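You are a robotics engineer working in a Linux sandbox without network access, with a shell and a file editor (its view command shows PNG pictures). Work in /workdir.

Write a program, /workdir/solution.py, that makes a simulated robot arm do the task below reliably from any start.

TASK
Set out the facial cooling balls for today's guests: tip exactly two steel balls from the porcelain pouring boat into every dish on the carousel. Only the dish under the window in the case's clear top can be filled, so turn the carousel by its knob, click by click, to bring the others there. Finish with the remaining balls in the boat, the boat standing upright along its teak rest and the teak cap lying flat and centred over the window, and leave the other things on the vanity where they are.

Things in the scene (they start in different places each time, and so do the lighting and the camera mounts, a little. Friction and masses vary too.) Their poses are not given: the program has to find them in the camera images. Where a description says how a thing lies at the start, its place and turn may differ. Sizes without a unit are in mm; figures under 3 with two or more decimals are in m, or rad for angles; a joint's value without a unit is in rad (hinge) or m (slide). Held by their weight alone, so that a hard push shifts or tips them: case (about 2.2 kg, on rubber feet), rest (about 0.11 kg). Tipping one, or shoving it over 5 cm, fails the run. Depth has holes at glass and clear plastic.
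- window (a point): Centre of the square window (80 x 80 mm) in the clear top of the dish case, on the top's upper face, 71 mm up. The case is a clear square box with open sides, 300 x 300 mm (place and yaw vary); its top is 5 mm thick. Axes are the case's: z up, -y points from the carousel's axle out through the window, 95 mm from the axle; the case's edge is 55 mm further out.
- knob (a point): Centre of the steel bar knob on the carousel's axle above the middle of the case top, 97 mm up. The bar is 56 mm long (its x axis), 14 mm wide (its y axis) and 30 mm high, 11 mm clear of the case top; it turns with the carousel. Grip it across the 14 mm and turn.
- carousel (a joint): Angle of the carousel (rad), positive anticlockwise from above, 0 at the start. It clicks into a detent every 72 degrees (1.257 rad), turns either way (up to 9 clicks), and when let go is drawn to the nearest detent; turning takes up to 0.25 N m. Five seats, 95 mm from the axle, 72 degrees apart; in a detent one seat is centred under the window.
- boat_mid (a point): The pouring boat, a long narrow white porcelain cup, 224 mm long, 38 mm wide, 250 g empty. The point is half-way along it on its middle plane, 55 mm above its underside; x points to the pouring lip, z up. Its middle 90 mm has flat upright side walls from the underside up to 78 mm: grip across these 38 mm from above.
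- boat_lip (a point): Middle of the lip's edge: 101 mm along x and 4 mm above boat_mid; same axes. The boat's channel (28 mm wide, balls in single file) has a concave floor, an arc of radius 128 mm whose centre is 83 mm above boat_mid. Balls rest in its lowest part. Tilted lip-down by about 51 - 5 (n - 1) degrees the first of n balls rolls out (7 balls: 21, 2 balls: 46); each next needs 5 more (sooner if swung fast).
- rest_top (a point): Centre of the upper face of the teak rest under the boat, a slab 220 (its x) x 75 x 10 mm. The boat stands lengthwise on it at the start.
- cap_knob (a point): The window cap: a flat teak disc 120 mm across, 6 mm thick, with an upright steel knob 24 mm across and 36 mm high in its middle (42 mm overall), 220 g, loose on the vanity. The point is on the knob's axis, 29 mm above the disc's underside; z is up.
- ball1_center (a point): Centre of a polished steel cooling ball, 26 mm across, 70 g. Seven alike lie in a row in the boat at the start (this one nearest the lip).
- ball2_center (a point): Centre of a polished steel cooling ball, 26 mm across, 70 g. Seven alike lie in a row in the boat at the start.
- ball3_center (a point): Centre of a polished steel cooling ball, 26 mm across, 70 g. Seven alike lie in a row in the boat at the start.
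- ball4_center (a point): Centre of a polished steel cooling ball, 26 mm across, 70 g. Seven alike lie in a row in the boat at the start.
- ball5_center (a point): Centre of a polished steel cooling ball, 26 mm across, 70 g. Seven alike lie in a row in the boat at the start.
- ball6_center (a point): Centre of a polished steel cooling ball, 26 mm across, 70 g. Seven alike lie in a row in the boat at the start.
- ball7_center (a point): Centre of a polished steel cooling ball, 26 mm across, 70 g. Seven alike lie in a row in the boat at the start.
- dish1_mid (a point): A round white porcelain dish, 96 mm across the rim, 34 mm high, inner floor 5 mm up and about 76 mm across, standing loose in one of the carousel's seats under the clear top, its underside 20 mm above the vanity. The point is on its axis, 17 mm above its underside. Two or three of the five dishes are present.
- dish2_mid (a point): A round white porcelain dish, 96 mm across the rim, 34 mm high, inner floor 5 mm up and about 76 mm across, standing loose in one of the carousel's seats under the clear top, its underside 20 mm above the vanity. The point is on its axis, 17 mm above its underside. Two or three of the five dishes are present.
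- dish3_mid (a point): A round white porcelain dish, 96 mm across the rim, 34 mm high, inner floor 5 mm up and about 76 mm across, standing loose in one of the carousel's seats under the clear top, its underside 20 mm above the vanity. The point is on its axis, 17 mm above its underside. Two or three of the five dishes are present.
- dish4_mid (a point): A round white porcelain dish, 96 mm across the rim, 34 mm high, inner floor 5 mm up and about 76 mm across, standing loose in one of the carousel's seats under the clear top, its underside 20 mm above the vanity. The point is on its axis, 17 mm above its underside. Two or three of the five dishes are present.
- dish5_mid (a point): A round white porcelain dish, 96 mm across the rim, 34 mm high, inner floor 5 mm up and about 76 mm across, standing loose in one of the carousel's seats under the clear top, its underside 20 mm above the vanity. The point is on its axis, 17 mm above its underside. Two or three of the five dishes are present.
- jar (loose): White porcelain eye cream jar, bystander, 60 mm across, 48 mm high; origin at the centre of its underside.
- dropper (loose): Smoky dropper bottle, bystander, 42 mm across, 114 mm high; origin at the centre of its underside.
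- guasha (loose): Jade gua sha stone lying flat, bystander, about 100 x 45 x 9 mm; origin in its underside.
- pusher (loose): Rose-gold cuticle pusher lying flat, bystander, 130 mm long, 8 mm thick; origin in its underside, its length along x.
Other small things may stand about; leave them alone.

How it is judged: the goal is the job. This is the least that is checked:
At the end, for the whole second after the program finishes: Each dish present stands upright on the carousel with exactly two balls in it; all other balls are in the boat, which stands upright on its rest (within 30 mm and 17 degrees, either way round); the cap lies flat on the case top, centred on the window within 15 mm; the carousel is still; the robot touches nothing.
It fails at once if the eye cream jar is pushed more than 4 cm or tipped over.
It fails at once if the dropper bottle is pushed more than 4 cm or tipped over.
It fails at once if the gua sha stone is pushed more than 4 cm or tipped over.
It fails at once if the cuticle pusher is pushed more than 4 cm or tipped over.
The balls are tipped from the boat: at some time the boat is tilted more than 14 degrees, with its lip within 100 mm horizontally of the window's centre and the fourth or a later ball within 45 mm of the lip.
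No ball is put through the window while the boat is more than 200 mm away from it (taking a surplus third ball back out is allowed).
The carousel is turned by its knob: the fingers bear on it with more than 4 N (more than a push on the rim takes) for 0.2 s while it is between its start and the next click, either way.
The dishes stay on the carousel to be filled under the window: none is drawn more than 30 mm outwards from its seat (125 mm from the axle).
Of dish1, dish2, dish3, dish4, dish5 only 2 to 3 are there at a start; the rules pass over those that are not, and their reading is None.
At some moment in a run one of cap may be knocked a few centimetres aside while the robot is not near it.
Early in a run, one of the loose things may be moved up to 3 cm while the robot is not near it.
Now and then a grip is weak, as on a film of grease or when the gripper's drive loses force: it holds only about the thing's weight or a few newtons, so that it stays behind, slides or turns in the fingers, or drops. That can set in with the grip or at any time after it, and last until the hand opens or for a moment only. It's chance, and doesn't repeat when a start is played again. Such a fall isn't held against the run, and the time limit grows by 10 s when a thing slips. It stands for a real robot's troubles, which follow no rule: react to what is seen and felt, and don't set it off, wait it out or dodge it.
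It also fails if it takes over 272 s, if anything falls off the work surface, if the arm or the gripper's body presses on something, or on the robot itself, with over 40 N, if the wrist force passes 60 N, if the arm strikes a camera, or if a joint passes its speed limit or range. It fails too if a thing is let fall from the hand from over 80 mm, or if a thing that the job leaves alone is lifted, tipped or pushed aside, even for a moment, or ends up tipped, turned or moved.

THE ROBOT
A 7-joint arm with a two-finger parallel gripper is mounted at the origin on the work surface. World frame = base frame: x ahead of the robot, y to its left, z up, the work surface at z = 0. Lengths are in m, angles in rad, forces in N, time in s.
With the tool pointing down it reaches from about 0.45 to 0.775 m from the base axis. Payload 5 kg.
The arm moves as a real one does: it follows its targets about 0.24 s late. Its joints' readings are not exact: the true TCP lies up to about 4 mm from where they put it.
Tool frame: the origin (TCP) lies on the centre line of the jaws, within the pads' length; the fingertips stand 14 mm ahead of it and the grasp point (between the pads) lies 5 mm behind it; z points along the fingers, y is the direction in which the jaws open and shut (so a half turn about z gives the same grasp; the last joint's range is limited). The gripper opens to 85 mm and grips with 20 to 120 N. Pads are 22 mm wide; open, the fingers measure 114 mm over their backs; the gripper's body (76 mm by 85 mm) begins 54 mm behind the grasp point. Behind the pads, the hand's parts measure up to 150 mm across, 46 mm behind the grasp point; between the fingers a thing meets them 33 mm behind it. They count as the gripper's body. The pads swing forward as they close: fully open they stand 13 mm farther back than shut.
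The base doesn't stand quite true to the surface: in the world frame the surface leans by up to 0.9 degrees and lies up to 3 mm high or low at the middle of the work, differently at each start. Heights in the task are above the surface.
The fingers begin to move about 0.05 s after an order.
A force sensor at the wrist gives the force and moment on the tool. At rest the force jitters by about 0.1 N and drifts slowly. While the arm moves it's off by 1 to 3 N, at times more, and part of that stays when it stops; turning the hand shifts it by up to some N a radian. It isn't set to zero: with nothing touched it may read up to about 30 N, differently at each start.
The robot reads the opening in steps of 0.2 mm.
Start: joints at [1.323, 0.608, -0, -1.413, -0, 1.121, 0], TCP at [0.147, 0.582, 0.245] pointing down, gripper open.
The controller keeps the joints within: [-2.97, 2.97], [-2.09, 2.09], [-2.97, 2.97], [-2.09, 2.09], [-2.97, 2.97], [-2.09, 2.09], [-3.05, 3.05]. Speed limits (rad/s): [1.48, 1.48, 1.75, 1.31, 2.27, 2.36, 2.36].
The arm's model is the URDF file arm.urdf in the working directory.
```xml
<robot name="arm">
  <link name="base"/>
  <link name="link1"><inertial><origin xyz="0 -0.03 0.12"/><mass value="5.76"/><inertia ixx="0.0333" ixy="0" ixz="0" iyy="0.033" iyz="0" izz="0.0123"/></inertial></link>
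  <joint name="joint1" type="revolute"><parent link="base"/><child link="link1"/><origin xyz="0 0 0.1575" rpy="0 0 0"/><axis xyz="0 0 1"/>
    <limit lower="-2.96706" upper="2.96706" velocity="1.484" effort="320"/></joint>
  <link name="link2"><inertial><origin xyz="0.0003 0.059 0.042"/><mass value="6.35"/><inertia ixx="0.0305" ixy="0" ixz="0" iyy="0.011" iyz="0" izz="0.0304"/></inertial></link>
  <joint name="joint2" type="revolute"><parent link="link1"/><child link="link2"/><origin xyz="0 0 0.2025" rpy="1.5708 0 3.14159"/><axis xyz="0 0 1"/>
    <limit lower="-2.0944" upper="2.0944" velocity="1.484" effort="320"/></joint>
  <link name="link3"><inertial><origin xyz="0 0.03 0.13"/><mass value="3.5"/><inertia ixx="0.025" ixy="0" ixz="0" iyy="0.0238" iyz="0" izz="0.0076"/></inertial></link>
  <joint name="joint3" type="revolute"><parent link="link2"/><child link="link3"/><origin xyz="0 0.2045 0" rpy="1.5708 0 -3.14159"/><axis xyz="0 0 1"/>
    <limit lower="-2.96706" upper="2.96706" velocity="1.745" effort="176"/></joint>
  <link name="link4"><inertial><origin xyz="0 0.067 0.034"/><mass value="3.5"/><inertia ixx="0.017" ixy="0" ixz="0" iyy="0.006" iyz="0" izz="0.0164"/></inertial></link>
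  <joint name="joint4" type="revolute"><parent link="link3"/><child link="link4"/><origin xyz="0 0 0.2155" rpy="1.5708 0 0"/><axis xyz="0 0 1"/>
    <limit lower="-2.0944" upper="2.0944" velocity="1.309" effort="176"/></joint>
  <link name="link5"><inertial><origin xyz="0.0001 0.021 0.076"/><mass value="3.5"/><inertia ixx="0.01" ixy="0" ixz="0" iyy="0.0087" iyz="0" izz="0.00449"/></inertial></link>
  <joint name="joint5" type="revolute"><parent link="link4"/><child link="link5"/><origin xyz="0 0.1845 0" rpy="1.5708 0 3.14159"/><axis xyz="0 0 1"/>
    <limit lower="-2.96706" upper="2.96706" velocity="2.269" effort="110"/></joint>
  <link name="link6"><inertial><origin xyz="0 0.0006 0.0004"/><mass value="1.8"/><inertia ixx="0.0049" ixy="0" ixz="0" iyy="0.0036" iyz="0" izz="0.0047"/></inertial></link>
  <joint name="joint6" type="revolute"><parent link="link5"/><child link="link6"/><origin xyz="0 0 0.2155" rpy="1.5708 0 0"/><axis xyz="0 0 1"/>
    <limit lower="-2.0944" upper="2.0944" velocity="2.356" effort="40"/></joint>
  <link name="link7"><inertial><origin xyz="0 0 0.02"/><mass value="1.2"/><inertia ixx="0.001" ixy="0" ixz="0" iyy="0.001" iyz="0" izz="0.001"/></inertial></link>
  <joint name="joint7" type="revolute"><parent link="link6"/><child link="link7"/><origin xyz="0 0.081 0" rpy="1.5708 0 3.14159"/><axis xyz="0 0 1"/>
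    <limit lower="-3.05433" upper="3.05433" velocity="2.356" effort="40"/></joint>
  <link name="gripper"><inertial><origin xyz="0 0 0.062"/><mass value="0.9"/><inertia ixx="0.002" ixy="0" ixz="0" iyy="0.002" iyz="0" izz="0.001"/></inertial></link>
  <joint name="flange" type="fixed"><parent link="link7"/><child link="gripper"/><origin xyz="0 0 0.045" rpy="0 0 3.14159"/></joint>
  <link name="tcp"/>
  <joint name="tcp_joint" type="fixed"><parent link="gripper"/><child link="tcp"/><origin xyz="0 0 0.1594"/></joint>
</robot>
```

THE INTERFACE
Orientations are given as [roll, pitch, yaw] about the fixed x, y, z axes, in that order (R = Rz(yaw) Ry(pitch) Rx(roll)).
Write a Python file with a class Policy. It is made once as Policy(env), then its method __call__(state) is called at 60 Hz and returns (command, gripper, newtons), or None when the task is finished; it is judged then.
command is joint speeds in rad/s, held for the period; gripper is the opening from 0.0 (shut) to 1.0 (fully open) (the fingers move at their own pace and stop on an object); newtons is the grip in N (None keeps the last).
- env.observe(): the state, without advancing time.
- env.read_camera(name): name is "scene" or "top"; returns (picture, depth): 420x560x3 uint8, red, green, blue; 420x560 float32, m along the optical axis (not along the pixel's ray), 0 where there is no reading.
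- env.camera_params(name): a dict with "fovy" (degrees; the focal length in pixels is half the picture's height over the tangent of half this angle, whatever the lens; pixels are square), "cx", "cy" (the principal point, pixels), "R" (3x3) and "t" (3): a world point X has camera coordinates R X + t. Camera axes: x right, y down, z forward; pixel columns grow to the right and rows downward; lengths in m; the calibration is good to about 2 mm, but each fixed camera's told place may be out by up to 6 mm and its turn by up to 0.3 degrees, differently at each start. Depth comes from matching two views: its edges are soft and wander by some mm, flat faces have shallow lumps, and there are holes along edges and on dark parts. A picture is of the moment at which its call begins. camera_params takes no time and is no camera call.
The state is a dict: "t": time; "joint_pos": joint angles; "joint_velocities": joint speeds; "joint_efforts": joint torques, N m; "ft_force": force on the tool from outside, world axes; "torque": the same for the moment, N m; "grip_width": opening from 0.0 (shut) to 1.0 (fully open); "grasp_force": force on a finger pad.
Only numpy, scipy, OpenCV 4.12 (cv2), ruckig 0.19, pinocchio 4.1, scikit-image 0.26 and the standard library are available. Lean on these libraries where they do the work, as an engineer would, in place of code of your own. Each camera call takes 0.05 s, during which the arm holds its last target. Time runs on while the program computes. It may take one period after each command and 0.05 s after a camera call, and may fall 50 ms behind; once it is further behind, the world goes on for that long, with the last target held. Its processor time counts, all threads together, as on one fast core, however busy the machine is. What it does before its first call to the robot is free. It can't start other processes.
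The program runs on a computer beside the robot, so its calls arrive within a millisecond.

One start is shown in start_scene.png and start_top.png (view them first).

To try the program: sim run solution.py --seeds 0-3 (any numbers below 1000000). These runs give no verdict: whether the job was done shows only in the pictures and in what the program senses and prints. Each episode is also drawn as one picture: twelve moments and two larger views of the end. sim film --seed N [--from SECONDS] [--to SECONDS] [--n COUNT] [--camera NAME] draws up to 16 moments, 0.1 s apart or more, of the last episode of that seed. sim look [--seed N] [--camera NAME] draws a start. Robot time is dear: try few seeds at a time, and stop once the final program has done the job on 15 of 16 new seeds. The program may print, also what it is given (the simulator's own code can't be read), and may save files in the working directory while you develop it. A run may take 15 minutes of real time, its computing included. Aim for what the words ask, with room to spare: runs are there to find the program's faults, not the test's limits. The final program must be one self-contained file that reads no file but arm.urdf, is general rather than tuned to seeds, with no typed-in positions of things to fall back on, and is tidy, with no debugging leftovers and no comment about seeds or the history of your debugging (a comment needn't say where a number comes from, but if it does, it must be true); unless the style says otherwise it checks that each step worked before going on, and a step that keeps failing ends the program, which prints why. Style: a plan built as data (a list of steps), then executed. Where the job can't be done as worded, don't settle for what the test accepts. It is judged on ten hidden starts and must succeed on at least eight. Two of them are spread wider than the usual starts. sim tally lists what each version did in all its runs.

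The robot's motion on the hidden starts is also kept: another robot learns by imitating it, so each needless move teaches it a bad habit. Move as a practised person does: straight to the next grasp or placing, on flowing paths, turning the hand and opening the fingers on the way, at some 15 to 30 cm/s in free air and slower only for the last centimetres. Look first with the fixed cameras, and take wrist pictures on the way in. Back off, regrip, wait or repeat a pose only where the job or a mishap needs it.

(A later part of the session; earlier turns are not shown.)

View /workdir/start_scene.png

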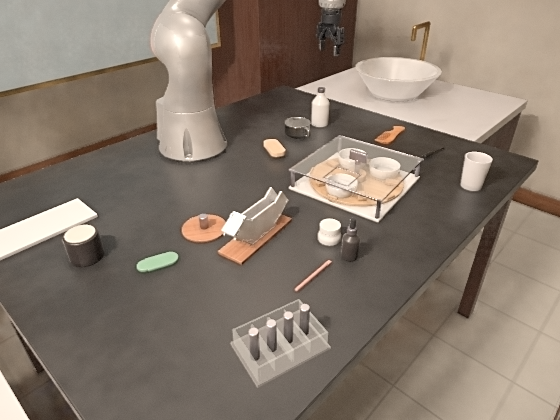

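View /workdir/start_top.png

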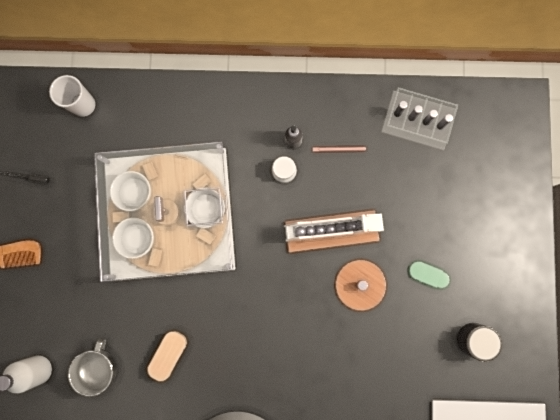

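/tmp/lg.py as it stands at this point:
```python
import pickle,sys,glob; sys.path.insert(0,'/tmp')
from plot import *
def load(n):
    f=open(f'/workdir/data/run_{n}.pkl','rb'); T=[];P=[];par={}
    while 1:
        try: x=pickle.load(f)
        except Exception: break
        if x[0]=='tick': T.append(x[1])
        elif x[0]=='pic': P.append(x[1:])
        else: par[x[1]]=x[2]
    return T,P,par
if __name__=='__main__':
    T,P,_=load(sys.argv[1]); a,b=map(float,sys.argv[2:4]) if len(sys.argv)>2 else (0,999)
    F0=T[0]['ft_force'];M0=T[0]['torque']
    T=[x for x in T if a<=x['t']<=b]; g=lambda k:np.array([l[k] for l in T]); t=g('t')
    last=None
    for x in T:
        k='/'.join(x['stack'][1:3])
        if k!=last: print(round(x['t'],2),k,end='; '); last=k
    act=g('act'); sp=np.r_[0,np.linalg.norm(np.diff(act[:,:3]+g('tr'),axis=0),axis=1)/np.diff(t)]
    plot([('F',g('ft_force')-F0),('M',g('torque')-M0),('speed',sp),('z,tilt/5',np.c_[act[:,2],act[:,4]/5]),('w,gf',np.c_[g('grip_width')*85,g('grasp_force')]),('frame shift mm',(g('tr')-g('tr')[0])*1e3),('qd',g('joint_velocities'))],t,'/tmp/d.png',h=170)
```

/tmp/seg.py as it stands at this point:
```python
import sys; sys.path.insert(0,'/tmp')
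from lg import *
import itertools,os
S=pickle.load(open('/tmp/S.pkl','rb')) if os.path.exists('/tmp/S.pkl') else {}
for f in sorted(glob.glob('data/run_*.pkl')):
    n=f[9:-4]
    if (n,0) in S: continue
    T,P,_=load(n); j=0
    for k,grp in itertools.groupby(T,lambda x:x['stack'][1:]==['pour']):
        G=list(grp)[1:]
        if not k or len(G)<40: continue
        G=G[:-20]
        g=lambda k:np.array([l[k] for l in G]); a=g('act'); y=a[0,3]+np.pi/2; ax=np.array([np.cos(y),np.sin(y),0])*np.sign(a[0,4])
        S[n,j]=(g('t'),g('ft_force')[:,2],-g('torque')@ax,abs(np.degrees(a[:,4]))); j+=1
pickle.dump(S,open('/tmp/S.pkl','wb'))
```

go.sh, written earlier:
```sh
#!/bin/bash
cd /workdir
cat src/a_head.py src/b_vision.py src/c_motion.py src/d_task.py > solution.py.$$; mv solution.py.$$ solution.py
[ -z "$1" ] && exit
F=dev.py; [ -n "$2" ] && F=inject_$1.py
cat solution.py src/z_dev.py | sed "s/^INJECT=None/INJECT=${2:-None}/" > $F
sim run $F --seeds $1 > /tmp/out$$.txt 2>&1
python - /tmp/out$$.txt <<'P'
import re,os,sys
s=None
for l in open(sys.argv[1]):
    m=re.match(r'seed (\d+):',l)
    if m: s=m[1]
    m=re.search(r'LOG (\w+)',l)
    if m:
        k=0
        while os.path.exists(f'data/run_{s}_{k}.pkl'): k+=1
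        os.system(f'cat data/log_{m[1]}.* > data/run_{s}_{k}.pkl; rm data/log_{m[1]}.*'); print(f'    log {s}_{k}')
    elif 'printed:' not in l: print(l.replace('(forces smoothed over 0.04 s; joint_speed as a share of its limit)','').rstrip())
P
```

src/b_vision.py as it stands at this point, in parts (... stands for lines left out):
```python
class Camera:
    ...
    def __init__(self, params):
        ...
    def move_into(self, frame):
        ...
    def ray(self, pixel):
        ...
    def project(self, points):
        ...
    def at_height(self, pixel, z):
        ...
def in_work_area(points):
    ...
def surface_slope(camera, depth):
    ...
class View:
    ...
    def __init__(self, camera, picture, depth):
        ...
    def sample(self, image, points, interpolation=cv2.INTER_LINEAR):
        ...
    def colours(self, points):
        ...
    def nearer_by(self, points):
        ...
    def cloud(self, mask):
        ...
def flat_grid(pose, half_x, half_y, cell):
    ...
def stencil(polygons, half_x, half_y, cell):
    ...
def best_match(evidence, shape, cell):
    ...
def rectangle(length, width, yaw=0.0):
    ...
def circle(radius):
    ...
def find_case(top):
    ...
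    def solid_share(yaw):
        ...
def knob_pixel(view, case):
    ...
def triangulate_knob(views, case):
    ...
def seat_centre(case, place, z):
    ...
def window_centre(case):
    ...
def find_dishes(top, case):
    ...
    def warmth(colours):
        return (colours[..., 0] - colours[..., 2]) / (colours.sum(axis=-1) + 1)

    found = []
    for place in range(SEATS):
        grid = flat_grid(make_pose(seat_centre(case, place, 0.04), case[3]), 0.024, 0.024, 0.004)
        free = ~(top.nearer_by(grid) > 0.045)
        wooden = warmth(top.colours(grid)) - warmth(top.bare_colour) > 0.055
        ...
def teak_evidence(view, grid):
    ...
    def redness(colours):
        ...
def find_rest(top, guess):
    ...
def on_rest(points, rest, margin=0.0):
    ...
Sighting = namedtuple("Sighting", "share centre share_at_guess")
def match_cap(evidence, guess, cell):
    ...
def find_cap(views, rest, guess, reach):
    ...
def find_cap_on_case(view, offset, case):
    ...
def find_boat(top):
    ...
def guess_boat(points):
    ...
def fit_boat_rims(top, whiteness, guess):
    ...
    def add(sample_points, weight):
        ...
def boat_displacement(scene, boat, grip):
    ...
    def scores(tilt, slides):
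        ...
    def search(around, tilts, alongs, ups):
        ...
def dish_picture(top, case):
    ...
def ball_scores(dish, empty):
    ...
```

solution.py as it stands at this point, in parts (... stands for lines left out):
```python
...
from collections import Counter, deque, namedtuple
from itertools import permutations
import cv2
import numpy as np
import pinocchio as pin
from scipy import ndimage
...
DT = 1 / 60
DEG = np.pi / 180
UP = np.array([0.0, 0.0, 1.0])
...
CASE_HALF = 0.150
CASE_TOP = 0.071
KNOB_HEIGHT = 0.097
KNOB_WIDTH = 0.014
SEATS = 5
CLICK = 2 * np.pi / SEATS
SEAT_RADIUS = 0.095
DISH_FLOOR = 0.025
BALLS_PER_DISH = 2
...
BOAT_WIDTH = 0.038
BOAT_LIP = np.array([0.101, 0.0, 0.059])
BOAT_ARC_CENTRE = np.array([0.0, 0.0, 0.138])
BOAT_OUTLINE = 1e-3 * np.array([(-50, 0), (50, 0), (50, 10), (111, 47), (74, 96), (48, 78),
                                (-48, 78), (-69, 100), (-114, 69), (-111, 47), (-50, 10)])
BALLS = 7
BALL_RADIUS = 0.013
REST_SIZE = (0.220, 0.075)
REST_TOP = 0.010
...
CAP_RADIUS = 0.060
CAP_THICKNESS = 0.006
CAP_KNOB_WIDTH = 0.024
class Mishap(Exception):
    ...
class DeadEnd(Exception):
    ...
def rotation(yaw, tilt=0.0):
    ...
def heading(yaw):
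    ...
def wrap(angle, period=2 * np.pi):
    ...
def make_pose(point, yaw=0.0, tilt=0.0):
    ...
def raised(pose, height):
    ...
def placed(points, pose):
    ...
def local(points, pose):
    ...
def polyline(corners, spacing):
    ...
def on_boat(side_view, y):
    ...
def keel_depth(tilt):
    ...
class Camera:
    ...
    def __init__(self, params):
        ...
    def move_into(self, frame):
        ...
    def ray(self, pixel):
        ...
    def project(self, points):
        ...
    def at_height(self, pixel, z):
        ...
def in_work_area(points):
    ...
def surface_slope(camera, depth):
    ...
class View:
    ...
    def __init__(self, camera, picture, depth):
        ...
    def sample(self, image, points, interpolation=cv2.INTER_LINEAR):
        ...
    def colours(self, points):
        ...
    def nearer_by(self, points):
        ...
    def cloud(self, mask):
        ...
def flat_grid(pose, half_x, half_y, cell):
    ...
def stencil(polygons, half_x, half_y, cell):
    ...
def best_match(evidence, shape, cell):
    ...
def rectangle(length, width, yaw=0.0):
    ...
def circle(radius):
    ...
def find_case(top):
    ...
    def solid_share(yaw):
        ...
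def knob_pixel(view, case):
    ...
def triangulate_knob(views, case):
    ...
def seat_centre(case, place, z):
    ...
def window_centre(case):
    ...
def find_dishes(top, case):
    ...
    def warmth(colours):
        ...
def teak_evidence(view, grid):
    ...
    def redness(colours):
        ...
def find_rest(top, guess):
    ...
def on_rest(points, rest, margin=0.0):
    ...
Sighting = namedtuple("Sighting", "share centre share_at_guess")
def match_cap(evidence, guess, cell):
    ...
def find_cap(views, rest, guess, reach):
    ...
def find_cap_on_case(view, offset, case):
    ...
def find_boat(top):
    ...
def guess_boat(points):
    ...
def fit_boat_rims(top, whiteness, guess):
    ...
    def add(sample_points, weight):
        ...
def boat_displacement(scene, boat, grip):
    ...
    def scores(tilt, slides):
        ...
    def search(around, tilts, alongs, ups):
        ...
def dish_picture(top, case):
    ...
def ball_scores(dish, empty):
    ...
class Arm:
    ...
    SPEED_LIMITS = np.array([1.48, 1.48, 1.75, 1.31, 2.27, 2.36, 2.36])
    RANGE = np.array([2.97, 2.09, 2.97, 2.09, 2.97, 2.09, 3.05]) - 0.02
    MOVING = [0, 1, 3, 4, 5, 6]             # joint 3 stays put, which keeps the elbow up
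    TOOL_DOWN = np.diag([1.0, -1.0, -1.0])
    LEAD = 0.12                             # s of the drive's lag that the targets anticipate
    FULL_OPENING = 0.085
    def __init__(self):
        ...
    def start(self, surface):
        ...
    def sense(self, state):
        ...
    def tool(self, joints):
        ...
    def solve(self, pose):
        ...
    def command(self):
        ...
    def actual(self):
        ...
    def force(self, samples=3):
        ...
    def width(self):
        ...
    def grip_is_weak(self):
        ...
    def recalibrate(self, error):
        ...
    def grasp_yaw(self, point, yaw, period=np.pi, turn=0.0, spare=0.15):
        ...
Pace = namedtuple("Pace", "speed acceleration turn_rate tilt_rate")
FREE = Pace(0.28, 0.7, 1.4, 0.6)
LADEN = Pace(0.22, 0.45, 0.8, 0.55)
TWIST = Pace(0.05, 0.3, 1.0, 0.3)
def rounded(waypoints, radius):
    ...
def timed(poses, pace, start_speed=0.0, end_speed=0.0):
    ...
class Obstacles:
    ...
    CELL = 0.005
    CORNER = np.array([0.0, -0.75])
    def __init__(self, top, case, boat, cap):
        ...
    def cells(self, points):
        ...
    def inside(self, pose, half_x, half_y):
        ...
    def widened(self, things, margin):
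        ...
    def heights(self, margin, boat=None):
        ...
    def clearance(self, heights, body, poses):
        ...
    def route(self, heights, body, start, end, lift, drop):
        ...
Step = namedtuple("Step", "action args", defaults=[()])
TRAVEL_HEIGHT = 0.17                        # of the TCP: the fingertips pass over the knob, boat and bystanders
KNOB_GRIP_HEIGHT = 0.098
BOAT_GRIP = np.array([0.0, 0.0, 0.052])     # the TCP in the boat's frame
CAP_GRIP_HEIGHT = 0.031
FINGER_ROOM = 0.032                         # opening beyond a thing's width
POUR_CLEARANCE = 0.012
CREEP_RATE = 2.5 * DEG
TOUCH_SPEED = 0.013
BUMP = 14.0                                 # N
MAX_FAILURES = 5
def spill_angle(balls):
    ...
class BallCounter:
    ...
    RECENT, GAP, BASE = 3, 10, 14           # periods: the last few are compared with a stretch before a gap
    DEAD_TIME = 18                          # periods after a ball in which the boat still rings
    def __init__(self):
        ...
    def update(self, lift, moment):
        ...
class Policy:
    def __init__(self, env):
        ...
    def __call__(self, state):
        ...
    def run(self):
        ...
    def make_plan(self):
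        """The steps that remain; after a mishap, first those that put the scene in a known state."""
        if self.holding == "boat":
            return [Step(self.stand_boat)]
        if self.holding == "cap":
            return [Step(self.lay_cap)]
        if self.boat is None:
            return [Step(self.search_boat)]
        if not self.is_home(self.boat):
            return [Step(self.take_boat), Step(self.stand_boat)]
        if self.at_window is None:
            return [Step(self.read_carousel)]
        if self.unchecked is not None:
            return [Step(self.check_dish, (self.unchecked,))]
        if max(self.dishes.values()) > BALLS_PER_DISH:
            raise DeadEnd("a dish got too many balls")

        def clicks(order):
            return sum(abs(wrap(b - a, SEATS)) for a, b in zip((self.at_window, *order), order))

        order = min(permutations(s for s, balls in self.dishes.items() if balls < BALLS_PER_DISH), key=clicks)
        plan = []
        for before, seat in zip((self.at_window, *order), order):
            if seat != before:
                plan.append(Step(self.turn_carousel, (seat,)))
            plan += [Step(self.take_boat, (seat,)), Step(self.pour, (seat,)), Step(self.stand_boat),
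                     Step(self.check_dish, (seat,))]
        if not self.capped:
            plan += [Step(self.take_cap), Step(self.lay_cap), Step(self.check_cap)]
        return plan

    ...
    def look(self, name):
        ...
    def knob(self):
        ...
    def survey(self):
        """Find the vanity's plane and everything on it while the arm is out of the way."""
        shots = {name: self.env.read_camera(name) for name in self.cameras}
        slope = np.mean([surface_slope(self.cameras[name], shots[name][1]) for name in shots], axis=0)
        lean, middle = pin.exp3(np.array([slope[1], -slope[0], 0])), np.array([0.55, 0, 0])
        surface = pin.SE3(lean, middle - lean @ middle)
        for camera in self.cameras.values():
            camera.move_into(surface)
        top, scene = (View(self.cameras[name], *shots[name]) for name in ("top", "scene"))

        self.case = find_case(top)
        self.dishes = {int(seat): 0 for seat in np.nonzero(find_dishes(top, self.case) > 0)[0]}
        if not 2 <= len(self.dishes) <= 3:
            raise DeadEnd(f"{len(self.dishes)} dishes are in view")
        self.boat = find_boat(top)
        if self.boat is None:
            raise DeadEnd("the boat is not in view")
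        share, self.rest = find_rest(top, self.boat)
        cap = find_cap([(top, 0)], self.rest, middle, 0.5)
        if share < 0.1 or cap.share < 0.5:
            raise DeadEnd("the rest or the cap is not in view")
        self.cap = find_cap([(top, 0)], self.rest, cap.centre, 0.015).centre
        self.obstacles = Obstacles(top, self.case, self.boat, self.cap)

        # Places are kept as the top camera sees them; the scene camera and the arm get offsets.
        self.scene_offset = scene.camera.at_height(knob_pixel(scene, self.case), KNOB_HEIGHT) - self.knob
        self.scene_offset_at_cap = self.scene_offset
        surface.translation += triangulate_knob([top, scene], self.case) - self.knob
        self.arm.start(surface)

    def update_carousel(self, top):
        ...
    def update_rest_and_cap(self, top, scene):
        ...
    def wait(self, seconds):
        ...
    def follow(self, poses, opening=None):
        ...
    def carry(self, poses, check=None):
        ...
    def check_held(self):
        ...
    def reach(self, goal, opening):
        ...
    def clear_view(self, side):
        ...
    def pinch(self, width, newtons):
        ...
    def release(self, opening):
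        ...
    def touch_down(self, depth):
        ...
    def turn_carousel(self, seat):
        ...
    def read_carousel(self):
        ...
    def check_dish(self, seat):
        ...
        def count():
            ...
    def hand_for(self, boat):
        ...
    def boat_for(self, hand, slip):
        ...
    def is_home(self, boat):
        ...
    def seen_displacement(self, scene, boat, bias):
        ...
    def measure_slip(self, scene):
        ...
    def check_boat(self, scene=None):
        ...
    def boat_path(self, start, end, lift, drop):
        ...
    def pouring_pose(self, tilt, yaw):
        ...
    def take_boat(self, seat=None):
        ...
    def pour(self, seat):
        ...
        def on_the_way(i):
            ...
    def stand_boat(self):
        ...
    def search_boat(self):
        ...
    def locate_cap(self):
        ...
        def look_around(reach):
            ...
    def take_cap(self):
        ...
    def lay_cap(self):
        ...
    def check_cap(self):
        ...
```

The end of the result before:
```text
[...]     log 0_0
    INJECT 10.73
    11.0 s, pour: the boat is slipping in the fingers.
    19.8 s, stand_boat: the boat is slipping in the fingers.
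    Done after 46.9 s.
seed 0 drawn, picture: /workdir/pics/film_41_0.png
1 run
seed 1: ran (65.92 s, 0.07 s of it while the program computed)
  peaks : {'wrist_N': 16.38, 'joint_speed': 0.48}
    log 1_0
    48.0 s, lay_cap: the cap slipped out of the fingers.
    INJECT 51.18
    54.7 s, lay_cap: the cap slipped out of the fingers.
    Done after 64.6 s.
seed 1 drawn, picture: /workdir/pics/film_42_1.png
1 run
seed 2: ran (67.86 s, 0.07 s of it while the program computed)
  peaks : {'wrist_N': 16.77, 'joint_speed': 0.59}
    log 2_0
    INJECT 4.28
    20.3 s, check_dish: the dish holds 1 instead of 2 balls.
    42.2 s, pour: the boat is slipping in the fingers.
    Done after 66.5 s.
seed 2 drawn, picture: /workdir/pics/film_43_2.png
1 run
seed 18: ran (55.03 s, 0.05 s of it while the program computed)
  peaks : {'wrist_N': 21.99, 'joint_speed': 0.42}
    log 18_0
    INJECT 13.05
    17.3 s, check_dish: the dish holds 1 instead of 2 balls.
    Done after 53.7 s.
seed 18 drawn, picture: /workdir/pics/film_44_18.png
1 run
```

```bash
cd /workdir; sed -i 's/warmth(top.bare_colour) > 0.055/warmth(top.bare_colour) > 0.032/' src/b_vision.py; ./go.sh; python /tmp/lg.py 2_0 3 22; cp /tmp/d.png /tmp/d3.png;  python /tmp/lg.py 0_0 10 24; cp /tmp/d.png /tmp/d4.png; python /tmp/seg.py; python /tmp/t15.py | tr '|' '\n' | grep -E "'(2_0|18_0|0_0|1_0)"
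cat > /tmp/end.py <<'E'
exec(open('/tmp/v.py').read())
tiles=[]
for n in sys.argv[1:]:
    T,V=views(n); row=[]; last={}
    for name,t,st,v,ex in V[2:]:
        if name=='top' and 'check_dish' in st: last[int(ex['at_window'])]=(v,ex); lt=v,ex
    v,ex=lt; g=flat_grid(make_pose(ex['case'][:3]+[0,0,.04],ex['case'][3]),.16,.16,.0012); a=v.sample(v.picture,g,cv2.INTER_CUBIC)[...,::-1]
    name,t,st,v,ex=V[-1]; c=find_cap_on_case(v,ex['scene_offset'],ex['case']); b=cv2.resize(v.picture[120:290,170:440,::-1],(424,267),interpolation=cv2.INTER_CUBIC)
    m,d=boat_displacement(v,make_pose(ex['rest'][:3]+ex['scene_offset'],ex['boat'][3]),BOAT_GRIP)
    print(n,ex['dishes'],'cap',round(c.share,2),(c.centre-window_centre(ex['case']))[:2]*1e3,'boat',round(m,2),d*[1e3,1e3,1/DEG],'shift',(T[-1]['tr']-T[0]['tr'])[:2]*1e3)
    im=np.hstack([a,b]).copy(); cv2.putText(im,n,(3,16),0,.6,(0,0,255),2); tiles.append(im)
sheet(tiles,2 if len(tiles)<9 else 3)
E
python /tmp/end.py 0_0 1_0 2_0 18_0 17_1 13_1 12_1 16_0
```

View /tmp/d3.png

View /tmp/d4.png

View /tmp/d.png

```text
3.01 turn_carousel/reach; 3.24 turn_carousel/pinch; 4.28 turn_carousel; 5.88 turn_carousel/release; 6.04 take_boat/reach; 9.11 take_boat/pinch; 10.09 pour/carry; 12.86 pour; 15.91 stand_boat/carry; 18.52 stand_boat/touch_down; 19.51 stand_boat/release; 19.73 check_dish/wait; 20.32 take_boat/reach; 20.62 take_boat/pinch; 21.66 pour/carry; 10.0 take_boat/pinch; 10.72 pour/carry; 11.03 stand_boat/wait; 11.18 stand_boat/release; 11.43 take_boat/reach; 11.95 take_boat/pinch; 12.78 pour/carry; 14.65 pour; 18.77 stand_boat/carry; 19.83 stand_boat/wait; 19.98 stand_boat/carry; 21.07 stand_boat/wait; 21.22 stand_boat/carry; 21.6 stand_boat/touch_down; 22.4 stand_boat/release; 22.62 turn_carousel/reach;  ('0_0', 0) [21.2 24.3] [79  4] 
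 ('0_0', 1) [26.5 27.3] [22  4] 
 ('18_0', 0) [19.6] [10] 
 ('18_0', 1) [24.7] [4] 
 ('18_0', 2) [29.6 34.5] [123   4] 
 ('1_0', 0) [19.9 25.4] [136   4] 
 ('1_0', 1) [29.5 34.5] [123   4] 
 ('2_0', 0) [20.6 21.7] [30  4] 
 ('2_0', 1) [25.1] [4] 
 ('2_0', 2) [30.  35.4] [133   4] 
0_0 {2: 2, 3: 2} cap 0.99 [-3.  1.] boat 0.72 [-9.  3.  3.] shift [-3.8 -4.9]
1_0 {1: 2, 3: 2} cap 0.96 [-0.9  0.5] boat 0.69 [2. 6. 2.] shift [ 0.9 -8.2]
2_0 {1: 2, 2: 2} cap 0.96 [-2.1  6.3] boat 0.77 [5. 6. 0.] shift [-6.  -1.8]
18_0 {3: 2, 4: 2} cap 0.83 [0.5 1. ] boat 0.76 [0. 6. 1.] shift [-5.9 -4.8]
17_1 {0: 2, 3: 2} cap 0.94 [-2.1 -1.4] boat 0.75 [0. 2. 1.] shift [ 2.1 -7.9]
13_1 {0: 2, 1: 2, 3: 2} cap 0.97 [-0.6  2.5] boat 0.77 [2. 7. 0.] shift [-3.9 -3.1]
12_1 {0: 2, 2: 2, 4: 2} cap 0.95 [-0.3  1.2] boat 0.79 [12.  6.  1.] shift [-4.9 -2.6]
16_0 {3: 2, 4: 2} cap 0.97 [-0.   2.6] boat 0.8 [5. 5. 0.] shift [-3.3  0.2]
```

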